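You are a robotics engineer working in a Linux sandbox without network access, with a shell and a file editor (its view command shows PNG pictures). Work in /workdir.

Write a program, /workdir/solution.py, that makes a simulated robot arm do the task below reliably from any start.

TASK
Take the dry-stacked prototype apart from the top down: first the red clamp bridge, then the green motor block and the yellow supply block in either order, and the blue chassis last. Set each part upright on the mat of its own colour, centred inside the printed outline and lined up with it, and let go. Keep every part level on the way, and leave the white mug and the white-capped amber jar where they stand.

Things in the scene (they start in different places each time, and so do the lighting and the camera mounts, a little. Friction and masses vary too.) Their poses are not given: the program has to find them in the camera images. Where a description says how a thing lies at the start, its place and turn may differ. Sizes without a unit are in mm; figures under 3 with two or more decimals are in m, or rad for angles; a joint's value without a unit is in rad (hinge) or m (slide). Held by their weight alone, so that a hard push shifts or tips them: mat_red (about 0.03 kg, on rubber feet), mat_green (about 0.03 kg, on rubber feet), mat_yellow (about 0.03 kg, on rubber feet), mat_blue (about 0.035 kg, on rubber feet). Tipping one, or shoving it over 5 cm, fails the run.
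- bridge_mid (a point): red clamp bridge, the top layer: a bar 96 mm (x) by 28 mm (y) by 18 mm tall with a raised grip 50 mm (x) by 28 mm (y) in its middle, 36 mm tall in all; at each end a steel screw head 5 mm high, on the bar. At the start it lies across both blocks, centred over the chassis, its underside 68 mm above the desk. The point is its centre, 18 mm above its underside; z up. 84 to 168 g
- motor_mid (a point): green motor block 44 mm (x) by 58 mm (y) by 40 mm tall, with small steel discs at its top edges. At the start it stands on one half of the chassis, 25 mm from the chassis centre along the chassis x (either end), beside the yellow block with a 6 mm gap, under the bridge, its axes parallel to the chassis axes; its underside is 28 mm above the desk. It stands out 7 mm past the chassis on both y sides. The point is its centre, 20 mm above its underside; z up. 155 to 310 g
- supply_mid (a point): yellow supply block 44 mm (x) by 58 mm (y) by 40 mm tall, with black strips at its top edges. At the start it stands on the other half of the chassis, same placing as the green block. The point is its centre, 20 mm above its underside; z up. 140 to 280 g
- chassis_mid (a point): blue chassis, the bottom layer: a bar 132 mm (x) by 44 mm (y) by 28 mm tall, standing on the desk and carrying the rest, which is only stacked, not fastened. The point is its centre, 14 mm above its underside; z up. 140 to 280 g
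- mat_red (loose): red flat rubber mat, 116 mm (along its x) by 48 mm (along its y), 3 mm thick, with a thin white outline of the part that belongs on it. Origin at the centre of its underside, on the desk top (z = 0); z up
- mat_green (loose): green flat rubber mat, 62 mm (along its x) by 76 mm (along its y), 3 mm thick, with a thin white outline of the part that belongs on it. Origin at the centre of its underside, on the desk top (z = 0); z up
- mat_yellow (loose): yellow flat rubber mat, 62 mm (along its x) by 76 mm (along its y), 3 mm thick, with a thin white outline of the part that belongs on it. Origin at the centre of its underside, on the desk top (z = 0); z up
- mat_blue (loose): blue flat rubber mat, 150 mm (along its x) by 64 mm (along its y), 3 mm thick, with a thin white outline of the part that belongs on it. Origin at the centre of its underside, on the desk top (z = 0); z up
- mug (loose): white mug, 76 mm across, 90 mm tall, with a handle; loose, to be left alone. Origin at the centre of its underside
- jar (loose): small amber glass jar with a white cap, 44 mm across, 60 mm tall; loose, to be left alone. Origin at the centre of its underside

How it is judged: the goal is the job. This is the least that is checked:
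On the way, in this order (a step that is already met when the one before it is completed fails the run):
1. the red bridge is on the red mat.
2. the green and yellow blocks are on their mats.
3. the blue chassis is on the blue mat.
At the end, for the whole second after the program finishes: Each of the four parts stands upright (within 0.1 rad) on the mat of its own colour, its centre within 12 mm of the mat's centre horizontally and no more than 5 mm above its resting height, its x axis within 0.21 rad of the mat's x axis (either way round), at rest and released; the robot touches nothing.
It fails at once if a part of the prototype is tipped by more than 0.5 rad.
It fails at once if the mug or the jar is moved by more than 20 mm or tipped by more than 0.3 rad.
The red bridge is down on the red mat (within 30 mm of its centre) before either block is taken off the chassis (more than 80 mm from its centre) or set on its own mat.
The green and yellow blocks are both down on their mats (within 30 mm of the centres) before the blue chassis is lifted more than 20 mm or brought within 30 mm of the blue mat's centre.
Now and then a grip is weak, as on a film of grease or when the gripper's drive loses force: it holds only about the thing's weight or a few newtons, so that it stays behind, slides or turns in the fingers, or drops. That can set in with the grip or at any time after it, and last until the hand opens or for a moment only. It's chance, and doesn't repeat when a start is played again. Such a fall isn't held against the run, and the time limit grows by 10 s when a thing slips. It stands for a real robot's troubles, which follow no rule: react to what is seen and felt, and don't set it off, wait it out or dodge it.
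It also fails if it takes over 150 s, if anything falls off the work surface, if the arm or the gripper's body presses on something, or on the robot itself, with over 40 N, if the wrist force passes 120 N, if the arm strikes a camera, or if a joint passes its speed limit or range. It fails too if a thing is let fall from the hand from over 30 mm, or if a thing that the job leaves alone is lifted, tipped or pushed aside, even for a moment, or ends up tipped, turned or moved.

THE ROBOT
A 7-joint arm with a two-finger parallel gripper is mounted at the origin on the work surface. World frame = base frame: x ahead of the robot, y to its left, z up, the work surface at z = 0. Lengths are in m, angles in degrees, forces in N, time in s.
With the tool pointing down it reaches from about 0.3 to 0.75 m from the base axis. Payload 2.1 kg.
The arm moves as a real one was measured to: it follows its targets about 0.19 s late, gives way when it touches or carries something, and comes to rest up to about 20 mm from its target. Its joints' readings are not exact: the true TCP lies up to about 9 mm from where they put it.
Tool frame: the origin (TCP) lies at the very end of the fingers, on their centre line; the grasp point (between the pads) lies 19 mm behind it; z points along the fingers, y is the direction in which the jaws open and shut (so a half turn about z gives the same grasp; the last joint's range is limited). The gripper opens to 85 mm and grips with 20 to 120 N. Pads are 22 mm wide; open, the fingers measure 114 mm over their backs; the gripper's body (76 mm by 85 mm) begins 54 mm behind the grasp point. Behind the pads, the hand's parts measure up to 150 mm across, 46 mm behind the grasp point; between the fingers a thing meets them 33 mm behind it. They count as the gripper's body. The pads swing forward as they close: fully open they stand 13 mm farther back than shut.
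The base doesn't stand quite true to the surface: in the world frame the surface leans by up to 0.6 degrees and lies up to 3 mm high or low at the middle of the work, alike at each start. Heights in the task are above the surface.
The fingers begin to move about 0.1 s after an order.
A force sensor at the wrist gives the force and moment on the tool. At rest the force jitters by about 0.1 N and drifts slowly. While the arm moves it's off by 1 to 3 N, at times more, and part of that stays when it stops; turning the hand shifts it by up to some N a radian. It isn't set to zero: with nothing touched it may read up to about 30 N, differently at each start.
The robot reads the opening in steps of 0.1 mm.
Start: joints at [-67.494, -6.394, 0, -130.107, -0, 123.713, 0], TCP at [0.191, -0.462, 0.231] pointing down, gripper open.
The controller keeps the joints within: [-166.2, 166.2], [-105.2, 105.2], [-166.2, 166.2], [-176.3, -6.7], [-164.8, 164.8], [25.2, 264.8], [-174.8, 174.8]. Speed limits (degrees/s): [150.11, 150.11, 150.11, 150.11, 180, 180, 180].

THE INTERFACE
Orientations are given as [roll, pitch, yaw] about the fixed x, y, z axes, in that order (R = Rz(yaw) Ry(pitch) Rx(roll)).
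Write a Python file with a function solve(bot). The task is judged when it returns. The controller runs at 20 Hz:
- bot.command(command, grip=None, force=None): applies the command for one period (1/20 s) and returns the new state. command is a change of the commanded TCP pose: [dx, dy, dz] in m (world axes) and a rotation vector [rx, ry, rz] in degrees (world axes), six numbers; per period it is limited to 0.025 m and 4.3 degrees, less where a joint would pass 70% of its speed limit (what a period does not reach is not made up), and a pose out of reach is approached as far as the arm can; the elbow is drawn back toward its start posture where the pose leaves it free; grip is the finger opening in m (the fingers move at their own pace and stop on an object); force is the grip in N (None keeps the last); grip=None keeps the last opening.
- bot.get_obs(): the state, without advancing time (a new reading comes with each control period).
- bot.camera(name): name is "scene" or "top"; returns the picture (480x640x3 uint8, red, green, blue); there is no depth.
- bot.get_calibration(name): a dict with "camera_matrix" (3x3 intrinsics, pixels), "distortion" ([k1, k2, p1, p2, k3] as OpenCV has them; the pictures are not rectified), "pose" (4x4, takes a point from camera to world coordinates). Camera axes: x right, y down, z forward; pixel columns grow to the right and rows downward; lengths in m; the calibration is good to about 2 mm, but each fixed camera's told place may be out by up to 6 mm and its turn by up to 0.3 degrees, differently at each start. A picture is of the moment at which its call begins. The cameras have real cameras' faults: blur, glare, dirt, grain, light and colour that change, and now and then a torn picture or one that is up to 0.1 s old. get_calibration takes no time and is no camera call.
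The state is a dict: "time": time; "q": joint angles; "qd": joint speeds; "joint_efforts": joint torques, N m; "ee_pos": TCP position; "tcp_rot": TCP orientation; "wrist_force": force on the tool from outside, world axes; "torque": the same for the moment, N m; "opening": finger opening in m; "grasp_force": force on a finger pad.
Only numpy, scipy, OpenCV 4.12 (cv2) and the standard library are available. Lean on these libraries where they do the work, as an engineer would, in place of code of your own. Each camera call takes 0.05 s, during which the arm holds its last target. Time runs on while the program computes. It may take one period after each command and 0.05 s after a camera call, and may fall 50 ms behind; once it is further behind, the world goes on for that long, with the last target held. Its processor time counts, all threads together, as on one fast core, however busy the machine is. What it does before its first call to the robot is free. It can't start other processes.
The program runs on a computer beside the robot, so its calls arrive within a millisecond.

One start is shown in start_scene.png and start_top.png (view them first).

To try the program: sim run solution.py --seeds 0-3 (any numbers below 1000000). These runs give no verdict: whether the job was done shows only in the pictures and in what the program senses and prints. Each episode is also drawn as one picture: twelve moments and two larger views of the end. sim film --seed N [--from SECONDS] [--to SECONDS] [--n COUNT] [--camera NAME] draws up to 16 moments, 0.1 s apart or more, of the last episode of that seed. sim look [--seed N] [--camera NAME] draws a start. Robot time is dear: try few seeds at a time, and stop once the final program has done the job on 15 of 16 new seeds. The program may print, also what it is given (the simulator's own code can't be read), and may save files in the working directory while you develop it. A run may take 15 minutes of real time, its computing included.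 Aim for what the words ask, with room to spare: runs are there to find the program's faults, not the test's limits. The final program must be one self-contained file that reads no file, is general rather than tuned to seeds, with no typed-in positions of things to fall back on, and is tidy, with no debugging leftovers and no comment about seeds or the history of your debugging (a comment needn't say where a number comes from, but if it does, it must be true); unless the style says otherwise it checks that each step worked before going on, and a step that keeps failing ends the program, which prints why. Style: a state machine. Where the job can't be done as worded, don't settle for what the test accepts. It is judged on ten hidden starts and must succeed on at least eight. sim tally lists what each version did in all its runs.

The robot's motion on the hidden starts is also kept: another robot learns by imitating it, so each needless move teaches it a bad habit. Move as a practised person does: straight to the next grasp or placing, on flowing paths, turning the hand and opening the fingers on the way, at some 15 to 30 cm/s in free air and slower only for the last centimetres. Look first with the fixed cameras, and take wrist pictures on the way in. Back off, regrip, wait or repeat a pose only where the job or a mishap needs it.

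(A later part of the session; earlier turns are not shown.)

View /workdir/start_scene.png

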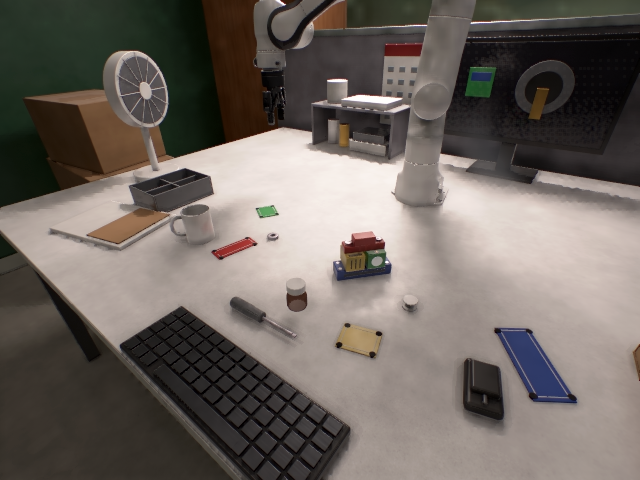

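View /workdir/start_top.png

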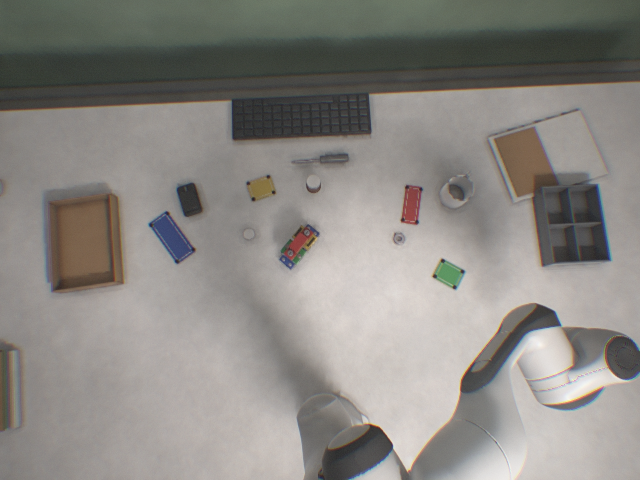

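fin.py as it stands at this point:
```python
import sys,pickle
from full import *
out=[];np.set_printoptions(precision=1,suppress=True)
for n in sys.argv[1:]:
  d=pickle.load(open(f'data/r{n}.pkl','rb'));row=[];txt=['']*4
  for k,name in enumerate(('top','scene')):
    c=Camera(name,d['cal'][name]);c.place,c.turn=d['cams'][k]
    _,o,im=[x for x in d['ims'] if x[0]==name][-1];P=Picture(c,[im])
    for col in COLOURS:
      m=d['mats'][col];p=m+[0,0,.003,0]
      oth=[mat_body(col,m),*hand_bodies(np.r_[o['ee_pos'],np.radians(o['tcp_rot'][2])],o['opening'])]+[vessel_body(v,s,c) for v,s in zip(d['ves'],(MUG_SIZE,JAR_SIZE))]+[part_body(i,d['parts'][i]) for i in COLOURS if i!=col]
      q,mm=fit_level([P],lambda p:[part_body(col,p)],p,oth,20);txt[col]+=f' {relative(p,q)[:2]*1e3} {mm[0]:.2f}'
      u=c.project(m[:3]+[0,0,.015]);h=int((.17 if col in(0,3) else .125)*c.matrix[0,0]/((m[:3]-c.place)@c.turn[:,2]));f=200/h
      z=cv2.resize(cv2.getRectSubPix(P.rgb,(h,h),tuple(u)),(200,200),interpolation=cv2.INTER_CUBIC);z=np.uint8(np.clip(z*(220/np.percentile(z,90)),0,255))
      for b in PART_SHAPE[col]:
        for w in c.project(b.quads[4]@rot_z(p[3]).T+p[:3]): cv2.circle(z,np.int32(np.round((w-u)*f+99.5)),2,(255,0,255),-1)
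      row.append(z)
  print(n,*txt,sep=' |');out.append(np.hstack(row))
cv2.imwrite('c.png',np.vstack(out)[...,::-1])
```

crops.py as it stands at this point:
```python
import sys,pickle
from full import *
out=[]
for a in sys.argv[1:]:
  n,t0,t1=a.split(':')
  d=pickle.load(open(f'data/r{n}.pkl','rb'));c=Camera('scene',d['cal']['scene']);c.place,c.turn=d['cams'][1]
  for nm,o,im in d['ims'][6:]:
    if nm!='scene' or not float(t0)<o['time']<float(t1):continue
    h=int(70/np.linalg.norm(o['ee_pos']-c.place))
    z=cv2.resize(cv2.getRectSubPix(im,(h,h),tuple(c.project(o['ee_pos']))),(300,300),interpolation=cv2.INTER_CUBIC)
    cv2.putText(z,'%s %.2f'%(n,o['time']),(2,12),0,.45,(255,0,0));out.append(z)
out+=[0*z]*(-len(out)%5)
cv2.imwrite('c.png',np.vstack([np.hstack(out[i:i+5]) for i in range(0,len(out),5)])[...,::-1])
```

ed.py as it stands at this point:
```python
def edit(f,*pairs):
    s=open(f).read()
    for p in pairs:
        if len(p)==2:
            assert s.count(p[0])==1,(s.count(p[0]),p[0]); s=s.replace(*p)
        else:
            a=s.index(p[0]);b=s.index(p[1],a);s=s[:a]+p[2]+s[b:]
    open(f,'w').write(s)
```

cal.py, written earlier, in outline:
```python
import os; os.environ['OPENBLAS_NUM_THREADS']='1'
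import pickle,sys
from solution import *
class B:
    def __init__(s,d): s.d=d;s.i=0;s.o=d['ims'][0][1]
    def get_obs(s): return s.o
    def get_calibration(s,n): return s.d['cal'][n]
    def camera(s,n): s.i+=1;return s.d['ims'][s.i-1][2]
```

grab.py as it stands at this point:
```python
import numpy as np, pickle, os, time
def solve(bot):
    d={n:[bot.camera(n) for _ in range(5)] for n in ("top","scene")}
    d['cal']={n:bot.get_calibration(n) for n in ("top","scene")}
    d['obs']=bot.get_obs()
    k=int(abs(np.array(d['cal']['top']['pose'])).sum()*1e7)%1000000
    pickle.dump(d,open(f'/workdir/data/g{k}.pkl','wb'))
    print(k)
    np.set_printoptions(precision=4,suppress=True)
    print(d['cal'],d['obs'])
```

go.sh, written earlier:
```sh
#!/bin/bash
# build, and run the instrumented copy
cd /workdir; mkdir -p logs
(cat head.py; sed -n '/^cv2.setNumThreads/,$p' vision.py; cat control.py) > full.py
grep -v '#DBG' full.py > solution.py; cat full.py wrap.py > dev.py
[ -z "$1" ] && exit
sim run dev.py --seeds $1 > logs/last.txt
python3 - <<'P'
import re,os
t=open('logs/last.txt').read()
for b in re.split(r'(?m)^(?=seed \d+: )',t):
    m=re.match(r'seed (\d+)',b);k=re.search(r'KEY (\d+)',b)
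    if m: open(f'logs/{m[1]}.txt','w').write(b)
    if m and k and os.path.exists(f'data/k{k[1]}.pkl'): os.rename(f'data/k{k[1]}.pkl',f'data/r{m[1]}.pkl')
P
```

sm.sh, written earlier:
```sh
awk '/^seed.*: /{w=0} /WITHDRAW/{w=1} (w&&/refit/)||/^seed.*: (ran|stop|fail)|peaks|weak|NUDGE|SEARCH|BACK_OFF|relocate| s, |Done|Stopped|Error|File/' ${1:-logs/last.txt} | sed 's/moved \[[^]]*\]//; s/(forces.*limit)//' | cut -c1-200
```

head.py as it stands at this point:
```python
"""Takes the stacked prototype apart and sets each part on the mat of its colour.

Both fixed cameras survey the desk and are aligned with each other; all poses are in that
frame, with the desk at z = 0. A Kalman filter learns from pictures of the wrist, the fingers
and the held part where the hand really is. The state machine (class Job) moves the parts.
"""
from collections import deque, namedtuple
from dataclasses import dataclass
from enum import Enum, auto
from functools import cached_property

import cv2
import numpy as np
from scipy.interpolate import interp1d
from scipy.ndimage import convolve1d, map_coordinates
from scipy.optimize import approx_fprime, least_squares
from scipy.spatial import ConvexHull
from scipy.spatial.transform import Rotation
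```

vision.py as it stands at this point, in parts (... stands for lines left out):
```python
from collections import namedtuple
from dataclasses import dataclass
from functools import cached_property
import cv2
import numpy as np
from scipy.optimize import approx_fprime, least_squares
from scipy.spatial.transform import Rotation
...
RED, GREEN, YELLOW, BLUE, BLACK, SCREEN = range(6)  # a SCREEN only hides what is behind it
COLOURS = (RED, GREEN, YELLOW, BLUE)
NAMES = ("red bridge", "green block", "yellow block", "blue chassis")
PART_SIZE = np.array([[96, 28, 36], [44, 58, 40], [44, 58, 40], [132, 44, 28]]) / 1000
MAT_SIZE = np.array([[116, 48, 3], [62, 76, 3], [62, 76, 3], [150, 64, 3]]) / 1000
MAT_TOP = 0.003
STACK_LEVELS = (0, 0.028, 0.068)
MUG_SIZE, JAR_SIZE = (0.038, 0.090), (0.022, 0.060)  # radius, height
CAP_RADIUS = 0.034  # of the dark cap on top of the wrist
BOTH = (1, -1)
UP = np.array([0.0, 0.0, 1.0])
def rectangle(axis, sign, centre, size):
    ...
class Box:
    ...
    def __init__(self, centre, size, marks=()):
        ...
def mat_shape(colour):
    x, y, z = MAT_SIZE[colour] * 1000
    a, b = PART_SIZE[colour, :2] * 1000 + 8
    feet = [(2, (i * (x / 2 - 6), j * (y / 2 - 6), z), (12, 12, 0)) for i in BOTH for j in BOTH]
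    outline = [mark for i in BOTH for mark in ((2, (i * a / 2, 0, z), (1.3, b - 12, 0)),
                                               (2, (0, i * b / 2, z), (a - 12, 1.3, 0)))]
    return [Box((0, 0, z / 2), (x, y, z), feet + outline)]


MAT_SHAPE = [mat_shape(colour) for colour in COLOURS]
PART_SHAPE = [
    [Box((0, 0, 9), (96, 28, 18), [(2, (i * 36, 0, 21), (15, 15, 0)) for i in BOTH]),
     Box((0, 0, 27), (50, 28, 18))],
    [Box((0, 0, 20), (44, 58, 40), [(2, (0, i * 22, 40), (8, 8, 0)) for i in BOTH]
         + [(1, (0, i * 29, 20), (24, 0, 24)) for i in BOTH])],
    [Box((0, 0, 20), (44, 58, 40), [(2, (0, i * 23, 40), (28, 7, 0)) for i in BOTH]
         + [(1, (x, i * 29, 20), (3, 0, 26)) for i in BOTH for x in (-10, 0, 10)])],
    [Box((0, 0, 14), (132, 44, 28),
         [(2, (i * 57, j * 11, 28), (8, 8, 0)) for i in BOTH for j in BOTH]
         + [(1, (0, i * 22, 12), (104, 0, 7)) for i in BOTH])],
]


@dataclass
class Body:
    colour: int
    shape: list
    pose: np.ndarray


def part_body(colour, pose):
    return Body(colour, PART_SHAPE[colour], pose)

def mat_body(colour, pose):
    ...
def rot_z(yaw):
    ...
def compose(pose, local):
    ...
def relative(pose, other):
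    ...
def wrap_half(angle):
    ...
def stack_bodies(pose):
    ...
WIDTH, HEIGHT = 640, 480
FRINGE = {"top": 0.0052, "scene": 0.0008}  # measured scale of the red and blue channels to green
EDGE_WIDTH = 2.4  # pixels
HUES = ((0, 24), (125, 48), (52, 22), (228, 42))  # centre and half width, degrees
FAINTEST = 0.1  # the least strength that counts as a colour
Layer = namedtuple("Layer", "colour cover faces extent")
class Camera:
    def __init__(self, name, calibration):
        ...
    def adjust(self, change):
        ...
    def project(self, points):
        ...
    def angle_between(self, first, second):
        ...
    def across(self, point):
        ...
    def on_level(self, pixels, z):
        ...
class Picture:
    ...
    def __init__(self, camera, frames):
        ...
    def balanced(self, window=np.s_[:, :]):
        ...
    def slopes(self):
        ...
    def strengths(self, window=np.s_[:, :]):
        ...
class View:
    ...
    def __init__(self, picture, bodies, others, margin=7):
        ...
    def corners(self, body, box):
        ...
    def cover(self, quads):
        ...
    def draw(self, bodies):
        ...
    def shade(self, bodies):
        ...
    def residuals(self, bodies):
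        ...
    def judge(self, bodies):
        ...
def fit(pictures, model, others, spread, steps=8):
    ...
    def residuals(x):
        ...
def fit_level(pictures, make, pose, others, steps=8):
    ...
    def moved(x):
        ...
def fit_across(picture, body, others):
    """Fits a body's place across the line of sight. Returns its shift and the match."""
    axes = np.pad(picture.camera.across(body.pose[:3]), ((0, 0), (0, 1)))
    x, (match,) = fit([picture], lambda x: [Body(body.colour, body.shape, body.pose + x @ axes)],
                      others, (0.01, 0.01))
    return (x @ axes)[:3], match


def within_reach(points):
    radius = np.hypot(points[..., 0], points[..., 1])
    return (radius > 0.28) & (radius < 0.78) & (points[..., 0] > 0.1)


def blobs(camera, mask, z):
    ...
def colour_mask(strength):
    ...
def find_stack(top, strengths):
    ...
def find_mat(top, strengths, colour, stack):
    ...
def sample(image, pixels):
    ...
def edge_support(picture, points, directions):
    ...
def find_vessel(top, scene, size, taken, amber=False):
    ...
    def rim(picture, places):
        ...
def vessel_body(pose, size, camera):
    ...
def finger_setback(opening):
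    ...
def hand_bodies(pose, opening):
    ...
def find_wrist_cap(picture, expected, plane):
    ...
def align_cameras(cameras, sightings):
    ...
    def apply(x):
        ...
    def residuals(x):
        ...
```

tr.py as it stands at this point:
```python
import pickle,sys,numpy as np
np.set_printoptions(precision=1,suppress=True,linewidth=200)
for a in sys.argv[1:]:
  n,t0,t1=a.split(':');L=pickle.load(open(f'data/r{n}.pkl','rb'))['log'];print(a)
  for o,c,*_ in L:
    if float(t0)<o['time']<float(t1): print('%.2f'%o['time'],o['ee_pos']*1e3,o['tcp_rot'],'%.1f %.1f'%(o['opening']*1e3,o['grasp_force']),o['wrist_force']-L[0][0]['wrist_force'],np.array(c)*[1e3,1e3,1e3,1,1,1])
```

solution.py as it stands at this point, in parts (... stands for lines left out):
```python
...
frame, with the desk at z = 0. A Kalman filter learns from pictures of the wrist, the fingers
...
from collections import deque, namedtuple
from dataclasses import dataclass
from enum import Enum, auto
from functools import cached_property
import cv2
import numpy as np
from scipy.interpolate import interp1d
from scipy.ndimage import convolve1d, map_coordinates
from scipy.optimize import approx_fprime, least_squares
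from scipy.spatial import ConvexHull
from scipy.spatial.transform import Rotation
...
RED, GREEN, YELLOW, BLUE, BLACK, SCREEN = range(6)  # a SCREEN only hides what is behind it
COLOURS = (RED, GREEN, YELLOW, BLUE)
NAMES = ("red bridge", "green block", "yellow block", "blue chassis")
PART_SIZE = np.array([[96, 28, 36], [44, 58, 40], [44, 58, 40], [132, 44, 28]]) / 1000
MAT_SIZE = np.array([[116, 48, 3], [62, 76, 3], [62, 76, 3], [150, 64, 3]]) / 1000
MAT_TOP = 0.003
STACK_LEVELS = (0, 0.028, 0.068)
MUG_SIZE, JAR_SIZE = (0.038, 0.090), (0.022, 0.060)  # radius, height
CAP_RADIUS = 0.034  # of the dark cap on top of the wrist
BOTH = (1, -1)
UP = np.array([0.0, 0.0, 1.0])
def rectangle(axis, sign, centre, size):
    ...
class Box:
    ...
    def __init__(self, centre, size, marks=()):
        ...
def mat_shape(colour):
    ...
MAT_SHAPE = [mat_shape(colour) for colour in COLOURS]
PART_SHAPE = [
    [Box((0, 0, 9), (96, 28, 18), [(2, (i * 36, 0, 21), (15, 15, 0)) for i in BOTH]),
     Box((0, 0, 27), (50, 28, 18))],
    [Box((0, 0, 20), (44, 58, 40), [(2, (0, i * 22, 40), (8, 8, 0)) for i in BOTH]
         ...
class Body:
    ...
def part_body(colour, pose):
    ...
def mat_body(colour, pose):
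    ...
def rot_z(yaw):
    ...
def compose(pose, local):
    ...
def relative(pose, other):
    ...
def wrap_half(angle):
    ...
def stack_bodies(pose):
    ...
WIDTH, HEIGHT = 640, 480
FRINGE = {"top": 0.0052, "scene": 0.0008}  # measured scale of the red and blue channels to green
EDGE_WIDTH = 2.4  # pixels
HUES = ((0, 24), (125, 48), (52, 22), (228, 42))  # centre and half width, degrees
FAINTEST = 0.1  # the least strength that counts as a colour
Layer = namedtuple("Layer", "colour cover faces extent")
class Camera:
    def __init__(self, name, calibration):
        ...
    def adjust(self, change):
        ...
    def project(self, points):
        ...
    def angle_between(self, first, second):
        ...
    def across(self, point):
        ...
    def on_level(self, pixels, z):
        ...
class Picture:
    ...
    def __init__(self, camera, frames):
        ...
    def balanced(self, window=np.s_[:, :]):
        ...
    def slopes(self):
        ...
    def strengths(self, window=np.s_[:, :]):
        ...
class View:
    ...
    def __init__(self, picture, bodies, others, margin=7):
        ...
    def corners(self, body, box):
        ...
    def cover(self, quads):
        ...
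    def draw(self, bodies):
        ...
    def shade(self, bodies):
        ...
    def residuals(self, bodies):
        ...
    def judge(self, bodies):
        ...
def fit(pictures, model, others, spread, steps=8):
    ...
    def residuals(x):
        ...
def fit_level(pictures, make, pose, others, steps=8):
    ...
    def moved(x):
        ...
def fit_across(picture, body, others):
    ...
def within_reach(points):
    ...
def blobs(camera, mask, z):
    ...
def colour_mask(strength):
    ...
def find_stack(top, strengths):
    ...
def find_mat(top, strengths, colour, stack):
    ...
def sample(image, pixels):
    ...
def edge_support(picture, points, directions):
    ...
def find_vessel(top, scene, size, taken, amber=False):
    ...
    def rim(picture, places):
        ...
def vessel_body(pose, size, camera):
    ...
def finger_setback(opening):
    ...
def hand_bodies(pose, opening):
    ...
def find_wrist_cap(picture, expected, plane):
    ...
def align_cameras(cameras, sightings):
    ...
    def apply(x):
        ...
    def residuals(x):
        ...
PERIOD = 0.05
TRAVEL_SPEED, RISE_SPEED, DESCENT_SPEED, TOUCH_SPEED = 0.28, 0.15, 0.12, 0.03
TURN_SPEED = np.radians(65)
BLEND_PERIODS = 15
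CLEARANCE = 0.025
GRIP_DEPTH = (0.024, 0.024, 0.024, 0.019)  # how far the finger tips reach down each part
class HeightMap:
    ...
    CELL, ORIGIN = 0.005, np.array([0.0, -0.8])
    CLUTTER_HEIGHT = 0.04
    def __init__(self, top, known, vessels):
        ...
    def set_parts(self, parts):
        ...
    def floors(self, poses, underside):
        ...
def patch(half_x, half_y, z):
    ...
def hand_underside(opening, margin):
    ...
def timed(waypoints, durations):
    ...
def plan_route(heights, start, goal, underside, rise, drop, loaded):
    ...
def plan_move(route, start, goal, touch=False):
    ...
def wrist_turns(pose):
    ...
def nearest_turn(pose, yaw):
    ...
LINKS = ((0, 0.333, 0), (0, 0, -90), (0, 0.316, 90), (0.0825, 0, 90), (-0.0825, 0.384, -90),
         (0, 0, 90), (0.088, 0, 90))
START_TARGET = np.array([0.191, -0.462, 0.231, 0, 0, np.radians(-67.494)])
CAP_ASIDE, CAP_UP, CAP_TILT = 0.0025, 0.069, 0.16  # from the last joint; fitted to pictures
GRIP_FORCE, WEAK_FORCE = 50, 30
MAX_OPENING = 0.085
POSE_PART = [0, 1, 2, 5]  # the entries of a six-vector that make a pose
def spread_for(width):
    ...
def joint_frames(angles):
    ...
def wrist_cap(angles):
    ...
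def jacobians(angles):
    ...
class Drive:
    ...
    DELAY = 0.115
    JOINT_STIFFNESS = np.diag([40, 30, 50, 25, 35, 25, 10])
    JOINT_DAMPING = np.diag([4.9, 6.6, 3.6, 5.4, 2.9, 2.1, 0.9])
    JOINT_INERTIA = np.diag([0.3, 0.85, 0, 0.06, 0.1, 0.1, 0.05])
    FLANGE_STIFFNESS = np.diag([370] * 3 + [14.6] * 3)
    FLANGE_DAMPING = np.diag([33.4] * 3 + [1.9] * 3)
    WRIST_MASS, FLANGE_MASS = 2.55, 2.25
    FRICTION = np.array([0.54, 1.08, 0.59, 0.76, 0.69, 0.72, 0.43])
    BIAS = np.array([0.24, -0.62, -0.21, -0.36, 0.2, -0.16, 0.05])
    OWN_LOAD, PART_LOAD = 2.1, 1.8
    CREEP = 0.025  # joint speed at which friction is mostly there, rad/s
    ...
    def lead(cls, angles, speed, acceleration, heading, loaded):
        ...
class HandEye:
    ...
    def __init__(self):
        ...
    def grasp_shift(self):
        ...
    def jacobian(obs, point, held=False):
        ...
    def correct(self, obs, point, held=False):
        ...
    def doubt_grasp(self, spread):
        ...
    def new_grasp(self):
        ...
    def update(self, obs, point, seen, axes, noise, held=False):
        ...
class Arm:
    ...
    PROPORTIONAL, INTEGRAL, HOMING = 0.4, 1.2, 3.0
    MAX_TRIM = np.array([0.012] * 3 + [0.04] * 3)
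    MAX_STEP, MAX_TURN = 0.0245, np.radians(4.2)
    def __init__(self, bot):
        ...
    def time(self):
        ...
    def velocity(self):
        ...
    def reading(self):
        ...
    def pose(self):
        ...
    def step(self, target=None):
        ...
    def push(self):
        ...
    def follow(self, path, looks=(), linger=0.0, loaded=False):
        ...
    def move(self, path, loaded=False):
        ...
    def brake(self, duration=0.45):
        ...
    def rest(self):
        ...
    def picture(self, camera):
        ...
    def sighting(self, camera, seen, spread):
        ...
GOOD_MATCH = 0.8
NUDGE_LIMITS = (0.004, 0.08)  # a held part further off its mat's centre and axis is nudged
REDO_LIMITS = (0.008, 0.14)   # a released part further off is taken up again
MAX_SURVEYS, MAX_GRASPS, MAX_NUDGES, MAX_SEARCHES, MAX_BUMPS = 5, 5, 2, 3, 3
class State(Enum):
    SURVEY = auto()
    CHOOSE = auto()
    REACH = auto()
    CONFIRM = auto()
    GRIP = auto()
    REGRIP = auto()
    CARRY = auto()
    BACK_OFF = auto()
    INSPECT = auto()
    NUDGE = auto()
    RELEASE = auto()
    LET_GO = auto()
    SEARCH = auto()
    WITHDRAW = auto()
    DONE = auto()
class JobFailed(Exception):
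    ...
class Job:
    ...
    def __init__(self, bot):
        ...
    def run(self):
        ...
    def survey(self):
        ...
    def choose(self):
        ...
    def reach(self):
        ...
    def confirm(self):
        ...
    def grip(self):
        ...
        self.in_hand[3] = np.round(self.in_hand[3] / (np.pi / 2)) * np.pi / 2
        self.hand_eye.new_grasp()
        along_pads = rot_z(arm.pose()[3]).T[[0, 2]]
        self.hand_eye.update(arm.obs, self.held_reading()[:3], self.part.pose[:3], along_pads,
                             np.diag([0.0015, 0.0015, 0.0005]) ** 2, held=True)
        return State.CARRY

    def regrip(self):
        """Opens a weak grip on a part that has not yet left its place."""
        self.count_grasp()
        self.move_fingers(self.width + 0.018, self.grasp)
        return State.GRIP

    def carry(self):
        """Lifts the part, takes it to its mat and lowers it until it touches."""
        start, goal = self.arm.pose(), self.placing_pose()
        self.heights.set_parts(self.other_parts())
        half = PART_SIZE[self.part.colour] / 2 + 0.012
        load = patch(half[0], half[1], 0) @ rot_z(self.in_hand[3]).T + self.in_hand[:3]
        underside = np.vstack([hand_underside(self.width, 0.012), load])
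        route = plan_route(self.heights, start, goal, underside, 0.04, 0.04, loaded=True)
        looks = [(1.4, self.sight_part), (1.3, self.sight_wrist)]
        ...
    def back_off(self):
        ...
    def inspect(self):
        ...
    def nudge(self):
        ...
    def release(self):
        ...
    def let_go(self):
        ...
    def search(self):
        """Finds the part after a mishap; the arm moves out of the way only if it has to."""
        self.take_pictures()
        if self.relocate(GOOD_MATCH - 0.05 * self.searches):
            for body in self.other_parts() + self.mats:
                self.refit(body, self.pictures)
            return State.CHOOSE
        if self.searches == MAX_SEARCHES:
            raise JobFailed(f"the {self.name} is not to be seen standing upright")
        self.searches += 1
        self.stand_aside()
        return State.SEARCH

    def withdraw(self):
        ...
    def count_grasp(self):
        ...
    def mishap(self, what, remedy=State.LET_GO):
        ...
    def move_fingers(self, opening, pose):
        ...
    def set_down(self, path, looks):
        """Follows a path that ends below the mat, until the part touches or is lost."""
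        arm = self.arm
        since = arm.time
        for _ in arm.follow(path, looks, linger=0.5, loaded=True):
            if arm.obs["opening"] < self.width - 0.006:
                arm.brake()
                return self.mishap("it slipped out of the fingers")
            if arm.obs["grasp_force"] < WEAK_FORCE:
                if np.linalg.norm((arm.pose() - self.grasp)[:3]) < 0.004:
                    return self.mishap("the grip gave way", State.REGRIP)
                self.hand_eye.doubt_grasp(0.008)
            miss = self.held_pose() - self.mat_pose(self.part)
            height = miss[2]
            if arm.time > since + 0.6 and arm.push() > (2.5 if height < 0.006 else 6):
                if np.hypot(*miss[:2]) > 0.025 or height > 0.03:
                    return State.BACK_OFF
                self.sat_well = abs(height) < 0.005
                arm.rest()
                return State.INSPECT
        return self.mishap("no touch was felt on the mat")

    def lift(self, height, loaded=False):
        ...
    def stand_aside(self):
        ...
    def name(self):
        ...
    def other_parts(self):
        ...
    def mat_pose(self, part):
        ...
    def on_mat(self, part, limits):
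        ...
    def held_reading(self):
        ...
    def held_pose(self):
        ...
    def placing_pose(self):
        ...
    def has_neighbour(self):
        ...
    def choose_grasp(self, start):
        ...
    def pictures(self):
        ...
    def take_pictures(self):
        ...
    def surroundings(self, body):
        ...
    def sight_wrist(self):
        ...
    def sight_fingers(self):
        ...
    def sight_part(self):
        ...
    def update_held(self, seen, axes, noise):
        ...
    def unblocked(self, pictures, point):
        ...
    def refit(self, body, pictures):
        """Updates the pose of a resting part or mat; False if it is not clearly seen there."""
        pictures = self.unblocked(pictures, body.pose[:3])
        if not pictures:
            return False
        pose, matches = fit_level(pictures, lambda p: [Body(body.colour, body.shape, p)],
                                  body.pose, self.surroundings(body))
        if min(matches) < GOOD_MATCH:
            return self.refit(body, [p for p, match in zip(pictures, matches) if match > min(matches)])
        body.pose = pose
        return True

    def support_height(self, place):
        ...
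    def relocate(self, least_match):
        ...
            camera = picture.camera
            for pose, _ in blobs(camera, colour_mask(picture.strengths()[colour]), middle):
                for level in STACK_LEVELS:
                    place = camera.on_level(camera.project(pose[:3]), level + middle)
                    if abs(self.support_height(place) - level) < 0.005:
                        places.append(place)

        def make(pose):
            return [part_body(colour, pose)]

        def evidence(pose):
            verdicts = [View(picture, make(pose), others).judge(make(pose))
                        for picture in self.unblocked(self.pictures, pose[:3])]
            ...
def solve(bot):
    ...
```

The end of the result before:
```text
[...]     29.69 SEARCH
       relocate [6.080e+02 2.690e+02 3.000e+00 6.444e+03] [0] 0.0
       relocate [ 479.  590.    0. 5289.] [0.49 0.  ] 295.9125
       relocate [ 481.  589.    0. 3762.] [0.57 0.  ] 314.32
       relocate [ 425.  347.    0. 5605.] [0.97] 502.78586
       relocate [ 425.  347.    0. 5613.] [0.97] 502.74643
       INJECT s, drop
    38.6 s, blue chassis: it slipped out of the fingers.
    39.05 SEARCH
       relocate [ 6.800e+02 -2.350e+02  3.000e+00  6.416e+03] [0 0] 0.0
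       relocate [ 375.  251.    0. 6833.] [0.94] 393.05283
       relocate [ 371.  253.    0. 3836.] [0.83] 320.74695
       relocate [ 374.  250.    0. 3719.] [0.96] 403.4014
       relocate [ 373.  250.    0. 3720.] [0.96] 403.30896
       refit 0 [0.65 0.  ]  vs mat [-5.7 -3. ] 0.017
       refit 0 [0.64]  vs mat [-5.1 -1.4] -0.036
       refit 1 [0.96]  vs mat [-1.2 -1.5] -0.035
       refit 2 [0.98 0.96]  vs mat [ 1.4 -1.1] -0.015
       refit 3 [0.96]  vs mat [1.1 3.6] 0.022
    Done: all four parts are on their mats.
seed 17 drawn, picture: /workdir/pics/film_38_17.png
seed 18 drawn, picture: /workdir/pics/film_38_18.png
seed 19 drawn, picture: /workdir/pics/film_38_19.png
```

```bash
cd /workdir; python3 fin.py 18 19 >/dev/null; cp c.png m.png; python3 crops.py 17:6:10 18:5.5:13.5 18:19:22 19:6.8:10
```

View /workdir/c.png

View /workdir/m.png

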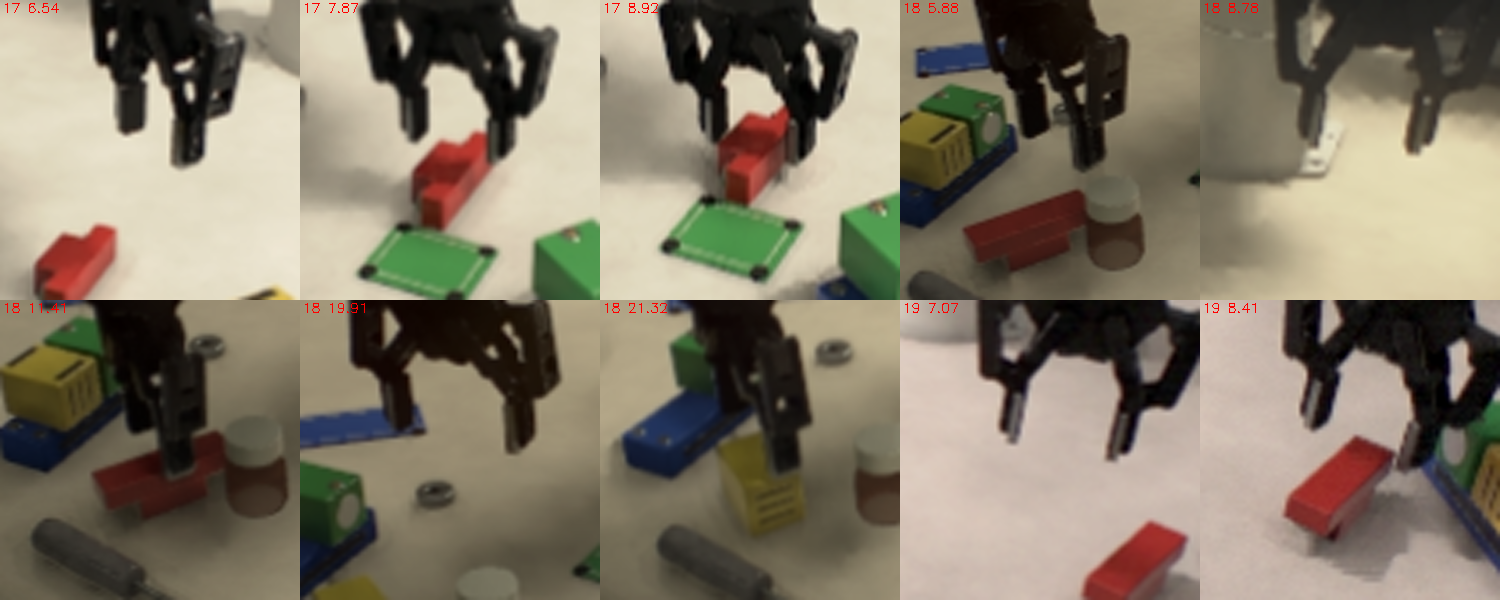

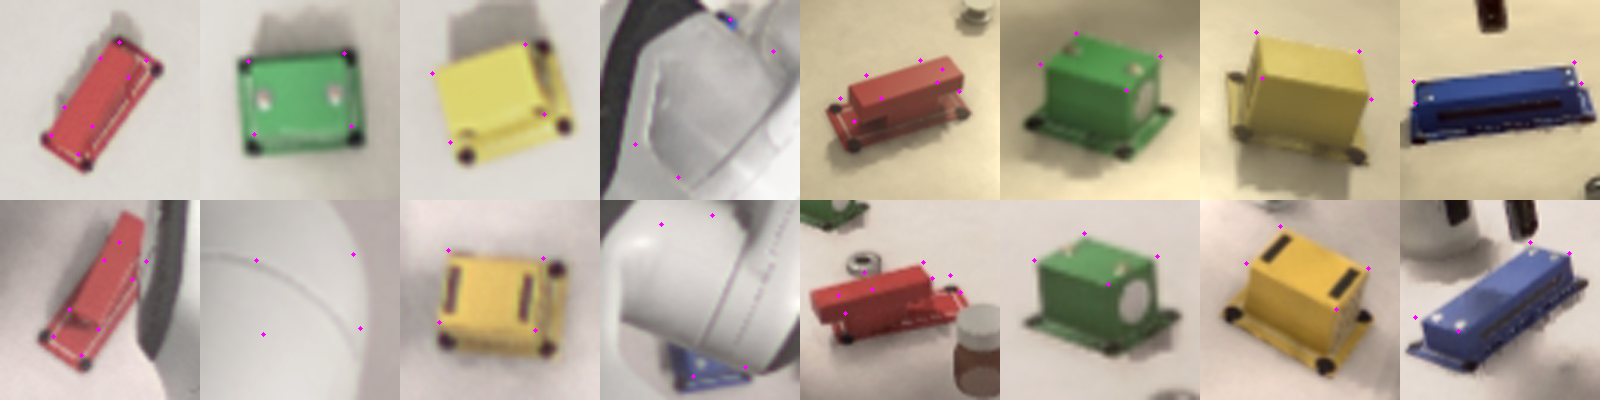

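```bash
cd /workdir; python3 - <<'E'
from ed import edit
edit('head.py',("from dataclasses","from copy import copy\nfrom dataclasses"))
edit('vision.py',("@dataclass\nclass Body",'''def tipped_shapes(colour):
    """A part's shape as it lies on either side, upside down and, for a block, on its end."""
    turns = [(90, 0), (-90, 0), (180, 0)] + [(0, 90)] * (colour in (GREEN, YELLOW))
    for turn in Rotation.from_euler("xy", turns, degrees=True).as_matrix():
        size = PART_SIZE[colour]
        shift = (abs(turn[2]) @ size * UP - size[2] * turn[:, 2]) / 2
        shape = [copy(box) for box in PART_SHAPE[colour]]
        for box in shape:
            box.quads, box.centre = box.quads @ turn.T + shift, turn @ box.centre + shift
            box.height = np.ptp(box.quads[:6, :, 2])
        yield shape


@dataclass
class Body'''),
("    pose: np.ndarray\n","    pose: np.ndarray\n\n    def at(self, pose):\n        \"\"\"This body alone, at another pose.\"\"\"\n        return [Body(self.colour, self.shape, pose)]\n"),
("lambda x: [Body(body.colour, body.shape, body.pose + x @ axes)],\n                      others","lambda x: body.at(body.pose + x @ axes), others"),
("def within_reach",'''def evidence(pictures, body, others):
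    """How strongly the pictures speak for a body being there."""
    verdicts = [View(picture, [body], others).judge([body]) for picture in pictures]
    return sum((match + 0.1) * explained for match, explained in verdicts)


def looks_upright(pictures, part, others):
    """Whether no way of lying tipped over explains the pictures better than standing does."""
    upright = sum(View(picture, [part], others).judge([part])[0] for picture in pictures)
    for shape in tipped_shapes(part.colour):
        for turn in (0, np.pi / 2) if part.colour in (GREEN, YELLOW) else (0,):
            rival = Body(part.colour, shape, part.pose + [0, 0, 0, turn])
            _, matches = fit_level(pictures, rival.at, rival.pose, others, 6)
            print("   rival", round(upright, 3), round(sum(matches), 3))  #DBG
            if sum(matches) > upright + 0.015 * len(pictures):
                return False
    return True


def within_reach'''))
edit('control.py',
("lambda p: [Body(body.colour, body.shape, p)],\n                                  body.pose","body.at, body.pose"),
("        def make(pose):","\n\ndef solve",'''        def clear(body):
            return self.unblocked(self.pictures, body.pose[:3])

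        def score(body):
            return evidence(clear(body), body, others)

        guesses = []
        for place in places:
            turned = [part_body(colour, np.r_[place[:2], self.support_height(place), yaw])
                      for yaw in wrap_half(self.part.pose[3]) + np.arange(6) * np.pi / 6]
            guesses += sorted(turned, key=score)[-2:]
        found = []
        for guess in sorted(filter(clear, guesses), key=score)[-5:]:
            guess.pose, matches = fit_level(clear(guess), guess.at, guess.pose, others, 15)
            print("   relocate", (guess.pose * 1e3).round(), np.round(matches, 2), score(guess))  #DBG
            supported = abs(self.support_height(guess.pose) - guess.pose[2]) < 0.005
            if supported and max(matches) > least_match:
                found.append(guess)
        best = max(found, key=score, default=None)
        if best is None or not looks_upright(clear(best), best, others):
            return False
        self.part.pose = best.pose
        return True
'''),
("GOOD_MATCH - 0.05 * self.searches","0.9 - 0.05 * self.searches"),
('is not to be seen standing upright','has tipped over or is not to be seen'),
("(arm.pose() - self.grasp)[:3]) < 0.004","(arm.pose() - self.grasp)[:3]) < 0.012"),
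("    def regrip","    def carry",'''    def regrip(self):
        """Sets a weakly held part back where it has only just been lifted from, and opens."""
        self.count_grasp()
        for _ in self.arm.follow(np.linspace(self.arm.pose(), self.grasp, 8)):
            if self.arm.push() > 5:
                break
        self.move_fingers(spread_for(self.width), self.arm.pose())
        return State.GRIP

'''))
E
./go.sh; cat > tip.py <<'E'
import pickle,io,contextlib
from full import *
from cal import B
# replay recorded searches: (seed, time, colour, parts already on their mats)
for n,t,c,done,truth in [(17,6.49,0,[],'side'),(17,8.87,0,[],'side'),(18,5.83,0,[],'inv'),(18,8.73,0,[],'inv'),(18,19.86,2,[0],'end'),(18,36.07,3,[0,1,2],'up'),(19,7.02,0,[],'inv'),(19,18.76,1,[0],'up'),(19,29.69,2,[0,1],'up'),(19,39.05,3,[0,1,2],'up'),(16,6.89,0,[],'up'),(16,19.98,2,[0],'up'),(16,22.75,2,[0],'up'),(16,33.41,1,[0,2],'up'),(16,42.6,3,[0,1,2],'up')]:
    d=pickle.load(open(f'data/r{n}.pkl','rb'));j=Job(B(d));j.survey();j.hand_eye.state=d['kf']
    for k in done: j.parts[k].pose=j.mat_pose(j.parts[k])
    i=[k for k,x in enumerate(d['ims']) if x[1]['time']>t-.02][0];j.bot.i=i;j.bot.o=d['ims'][i+1][1];j.take_pictures();j.part=j.parts[c]
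    s=io.StringIO()
    with contextlib.redirect_stdout(s): r=j.relocate(.7)
    R=[l.split()[1:] for l in s.getvalue().splitlines() if 'rival' in l]
    print(n,t,c,truth,r,R[0][0] if R else '',[x[1] for x in R])
E
python3 tip.py
```

```text
17 6.49 0 side False 0.819 ['0.981']
17 8.87 0 side False 0.879 ['0.918']
18 5.83 0 inv False 0.717 ['0.839']
18 8.73 0 inv False 1.447 ['1.467', '1.438', '1.966']
18 19.86 2 end False 0.882 ['0.637', '0.811', '0.783', '0.798', '0.957']
18 36.07 3 up False 0.907 ['0.772', '0.768', '0.943']
19 7.02 0 inv False 0.838 ['0.83', '0.733', '0.942']
19 18.76 1 up True 0.97 ['0.645', '0.729', '0.645', '0.673', '0.94', '0.627', '0.928', '0.507']
19 29.69 2 up True 0.952 ['0.723', '0.76', '0.725', '0.685', '0.916', '0.797', '0.899', '0.77']
19 39.05 3 up True 0.956 ['0.666', '0.648', '0.932']
16 6.89 0 up True 0.931 ['0.622', '0.664', '0.63']
16 19.98 2 up True 0.885 ['0.835', '0.834', '0.822', '0.82', '0.858', '0.862', '0.799', '0.835']
16 22.75 2 up True 1.871 ['1.471', '1.281', '1.435', '1.376', '1.644', '1.385', '1.443', '1.299']
16 33.41 1 up True 0.958 ['0.697', '0.688', '0.698', '0.734', '0.915', '0.762', '0.881', '0.725']
16 42.6 3 up True 0.942 ['0.618', '0.644', '0.912']
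```

```bash
cd /workdir; sed -i "/print(d\['cal'\]/d" grab.py; sim run grab.py --seeds 100-129 >/dev/null; cat > sv.py <<'E'
import glob,pickle,solution
from solution import *
from cal import B
np.set_printoptions(precision=2,suppress=True,linewidth=200)
f0=solution.fit_level;M=[]
def fl(*a):
    r=f0(*a);M.append(r[1][0]);return r
solution.fit_level=fl;out=[]
for i,f in enumerate(sorted(glob.glob('data/g*.pkl'))):
    d=pickle.load(open(f,'rb'));d['ims']=[(n,d['obs'],im) for n in('top','scene') for im in d[n][:3]];j=Job(B(d));M.clear();s=j.survey();print(i,s.name,np.array(M))
    im=d['top'][0].copy()
    for b,(r,h) in zip(j.screens,(MUG_SIZE,JAR_SIZE)): cv2.circle(im,j.top.project(b.pose[:3]+h*UP).round().astype(int),int(r*365),(255,0,255),1)
    for b in j.mats+j.parts[1:2]: cv2.circle(im,j.top.project(b.pose[:3]*[1,1,2.4]).round().astype(int),2,(0,255,255),-1)
    z=im[125:325,140:520,::-1].copy();cv2.putText(z,str(i),(2,14),0,.5,(0,0,255));out.append(z)
cv2.imwrite('m.png',np.vstack([np.hstack(out[r*5:r*5+5]) for r in range(6)]))
E
python3 sv.py
```

View /workdir/m.png

```bash
cd /workdir; ./go.sh 20-21 '0:0.17,1:1.7,2:0.02,3:1.6'; sh sm.sh | grep -vE 'relocate'; grep -E 'REGRIP|picture' logs/last.txt
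```

```text
0 CHOOSE [0.86 0.93 0.97 0.98 0.97 0.98 0.97 0.99 0.97 0.77]
1 CHOOSE [0.74 0.94 0.97 0.98 0.98 0.98 0.98 0.98 0.98 0.86]
2 CHOOSE [0.83 0.94 0.98 0.98 0.97 0.98 0.94 0.99 0.96 0.91]
3 CHOOSE [0.86 0.94 0.98 0.98 0.97 0.97 0.95 0.98 0.93 0.92]
4 CHOOSE [0.79 0.91 0.98 0.98 0.98 0.98 0.95 0.98 0.98 0.89]
5 CHOOSE [0.84 0.96 0.97 0.98 0.97 0.97 0.98 0.98 0.99 0.9 ]
6 CHOOSE [0.86 0.96 0.98 0.98 0.98 0.54 0.89 0.97 0.98 0.96 0.93]
7 CHOOSE [0.84 0.95 0.96 0.96 0.98 0.98 0.98 0.98 0.98 0.9 ]
8 CHOOSE [0.81 0.96 0.98 0.98 0.98 0.97 0.98 0.97 0.98 0.92]
9 CHOOSE [0.84 0.91 0.98 0.98 0.97 0.98 0.98 0.98 0.97 0.92]
10 CHOOSE [0.83 0.94 0.96 0.98 0.97 0.49 0.97 0.98 0.97 0.87]
11 CHOOSE [0.87 0.96 0.98 0.98 0.97 0.98 0.98 0.98 0.98 0.93]
12 CHOOSE [0.79 0.95 0.97 0.07 0.97 0.98 0.98 0.29 0.87 0.95 0.93]
13 CHOOSE [0.85 0.94 0.96 0.98 0.98 0.96 0.98 0.99 0.99 0.91]
14 CHOOSE [0.85 0.93 0.97 0.98 0.98 0.8  0.96 0.98 0.98 0.98 0.94]
15 CHOOSE [0.77 0.94 0.97 0.98 0.47 0.98 0.96 0.97 0.97 0.96 0.72]
16 CHOOSE [0.73 0.95 0.95 0.98 0.98 0.92 0.98 0.98 0.99 0.91]
17 CHOOSE [0.85 0.95 0.97 0.99 0.98 0.71 0.98 0.98 0.98 0.97 0.93]
18 CHOOSE [0.78 0.95 0.98 0.98 0.98 0.98 0.98 0.98 0.98 0.91]
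19 CHOOSE [0.82 0.94 0.98 0.97 0.98 0.96 0.98 0.98 0.98 0.88]
20 CHOOSE [0.78 0.94 0.46 0.96 0.98 0.98 0.96 0.98 0.97 0.96 0.9 ]
21 CHOOSE [0.84 0.94 0.97 0.98 0.96 0.98 0.98 0.99 0.97 0.9 ]
22 CHOOSE [0.8  0.95 0.97 0.98 0.98 0.98 0.97 0.83 0.97 0.93]
23 CHOOSE [0.8  0.94 0.97 0.98 0.98 0.97 0.99 0.98 0.97 0.95]
24 CHOOSE [0.83 0.92 0.97 0.98 0.97 0.96 0.96 0.97 0.96 0.85]
25 CHOOSE [0.87 0.93 0.98 0.98 0.98 0.97 0.98 0.98 0.96 0.93]
26 CHOOSE [0.77 0.94 0.96 0.97 0.95 0.97 0.97 0.99 0.98 0.89]
27 CHOOSE [0.77 0.92 0.98 0.98 0.98 0.98 0.99 0.97 0.97 0.9 ]
28 CHOOSE [0.79 0.95 0.96 0.98 0.97 0.97 0.98 0.98 0.98 0.92]
29 CHOOSE [0.88 0.95 0.98 0.98 0.98 0.97 0.97 0.98 0.98 0.93]
```

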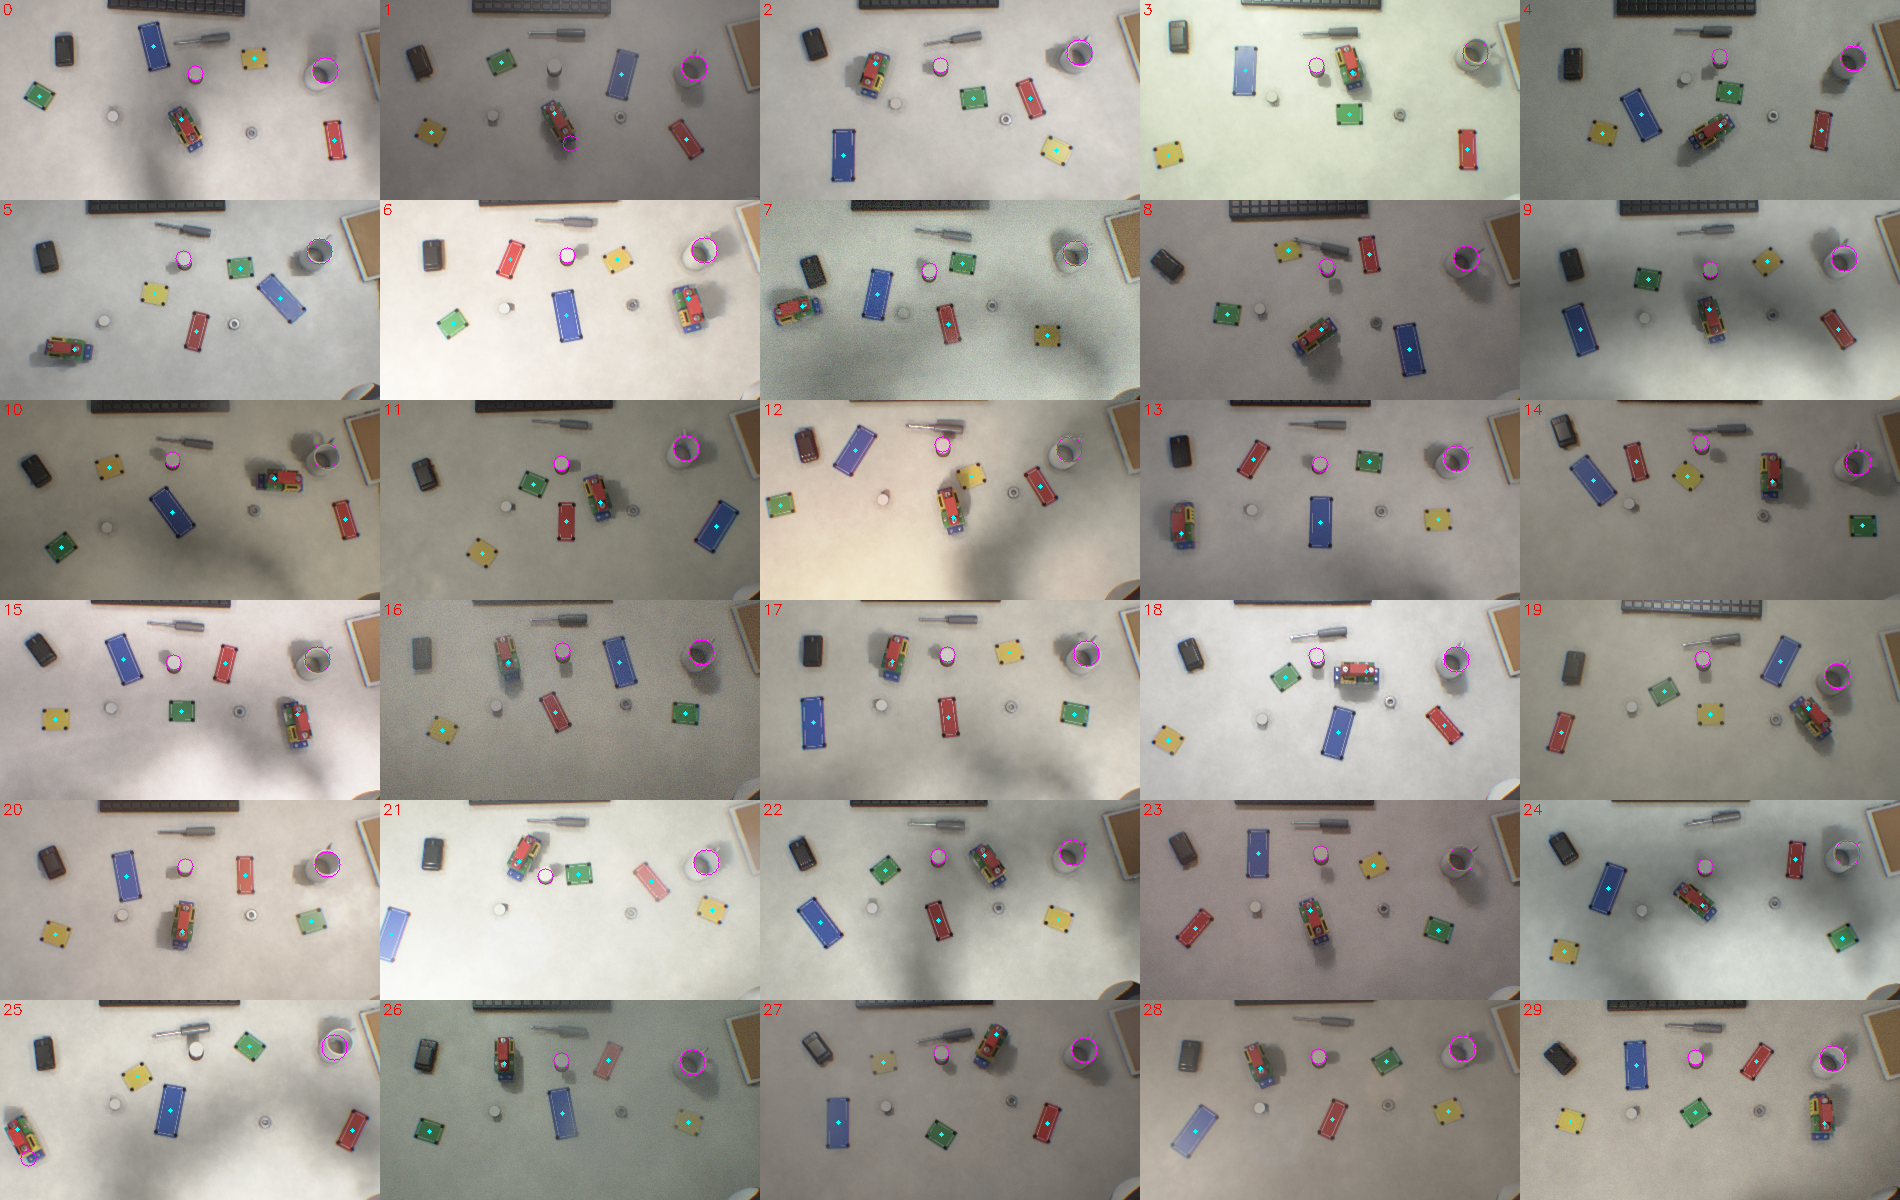

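```text
seed 20: ran (37.93 s, 1.82 s of it while the program computed)
  peaks : {'wrist_N': 23.33, 'joint_speed': 0.46}
       INJECT s, drop
       weak 4.19 0.0
       weak 4.24 0.0
       weak 4.29 0.0
       weak 4.34 0.0
       weak 4.39 0.0
       weak 4.44 0.0
    5.0 s, red bridge: it slipped out of the fingers.
    5.39 SEARCH
    7.64 SEARCH
       INJECT s, drop
       weak 16.16 0.0
    16.2 s, yellow block: the grip gave way.
       INJECT s, drop
       weak 24.86 0.0
       weak 24.91 0.0
       weak 24.96 0.0
       weak 25.01 0.0
       weak 25.06 0.0
       INJECT s, drop
       weak 29.61 0.0
       weak 29.66 0.0
       weak 29.71 0.0
       weak 29.76 0.0
       weak 29.81 0.0
       weak 29.86 0.0
    30.4 s, blue chassis: it slipped out of the fingers.
    30.81 SEARCH
       refit 0 [0.83 0.87]  vs mat [-1.7  1. ] -0.01
       refit 1 [0.94 0.95]  vs mat [1.3 1.3] -0.005
       refit 2 [0.94 0.97]  vs mat [-1.3 -2.5] -0.011
       refit 3 [0.97]  vs mat [0.2 0.4] -0.018
    Done: all four parts are on their mats.
seed 21: ran (43.93 s, 1.48 s of it while the program computed)
  peaks : {'wrist_N': 22.8, 'joint_speed': 0.5}
       weak 3.81 25.4
    3.8 s, red bridge: the grip gave way.
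       INJECT s, drop
       weak 5.31 0.0
    5.3 s, red bridge: the grip gave way.
       INJECT s, drop
       weak 13.41 0.0
       weak 13.46 0.0
       weak 13.56 0.0
       weak 13.66 0.9
       weak 13.71 1.1
    14.26 SEARCH
    17.43 SEARCH
       INJECT s, drop
       weak 21.82 0.0
    21.8 s, yellow block: the grip gave way.
       INJECT s, drop
       weak 34.52 0.0
       weak 34.58 0.0
       weak 34.62 0.0
       weak 34.67 0.0
       weak 34.73 0.0
       weak 34.77 0.0
    35.3 s, blue chassis: it slipped out of the fingers.
    35.73 SEARCH
       refit 0 [0.96 0.9 ]  vs mat [-0.2 -2. ] 0.008
       refit 1 [0.92 0.9 ]  vs mat [ 0.9 -0.9] -0.002
       refit 2 [0.98 0.96]  vs mat [-5.4  0.3] -0.024
       refit 3 [0.98]  vs mat [0.1 0.4] -0.004
    Done: all four parts are on their mats.
    16.16 REGRIP
    3.81 REGRIP
    5.31 REGRIP
    21.82 REGRIP
seed 20 drawn, picture: /workdir/pics/film_70_20.png
seed 21 drawn, picture: /workdir/pics/film_70_21.png
```

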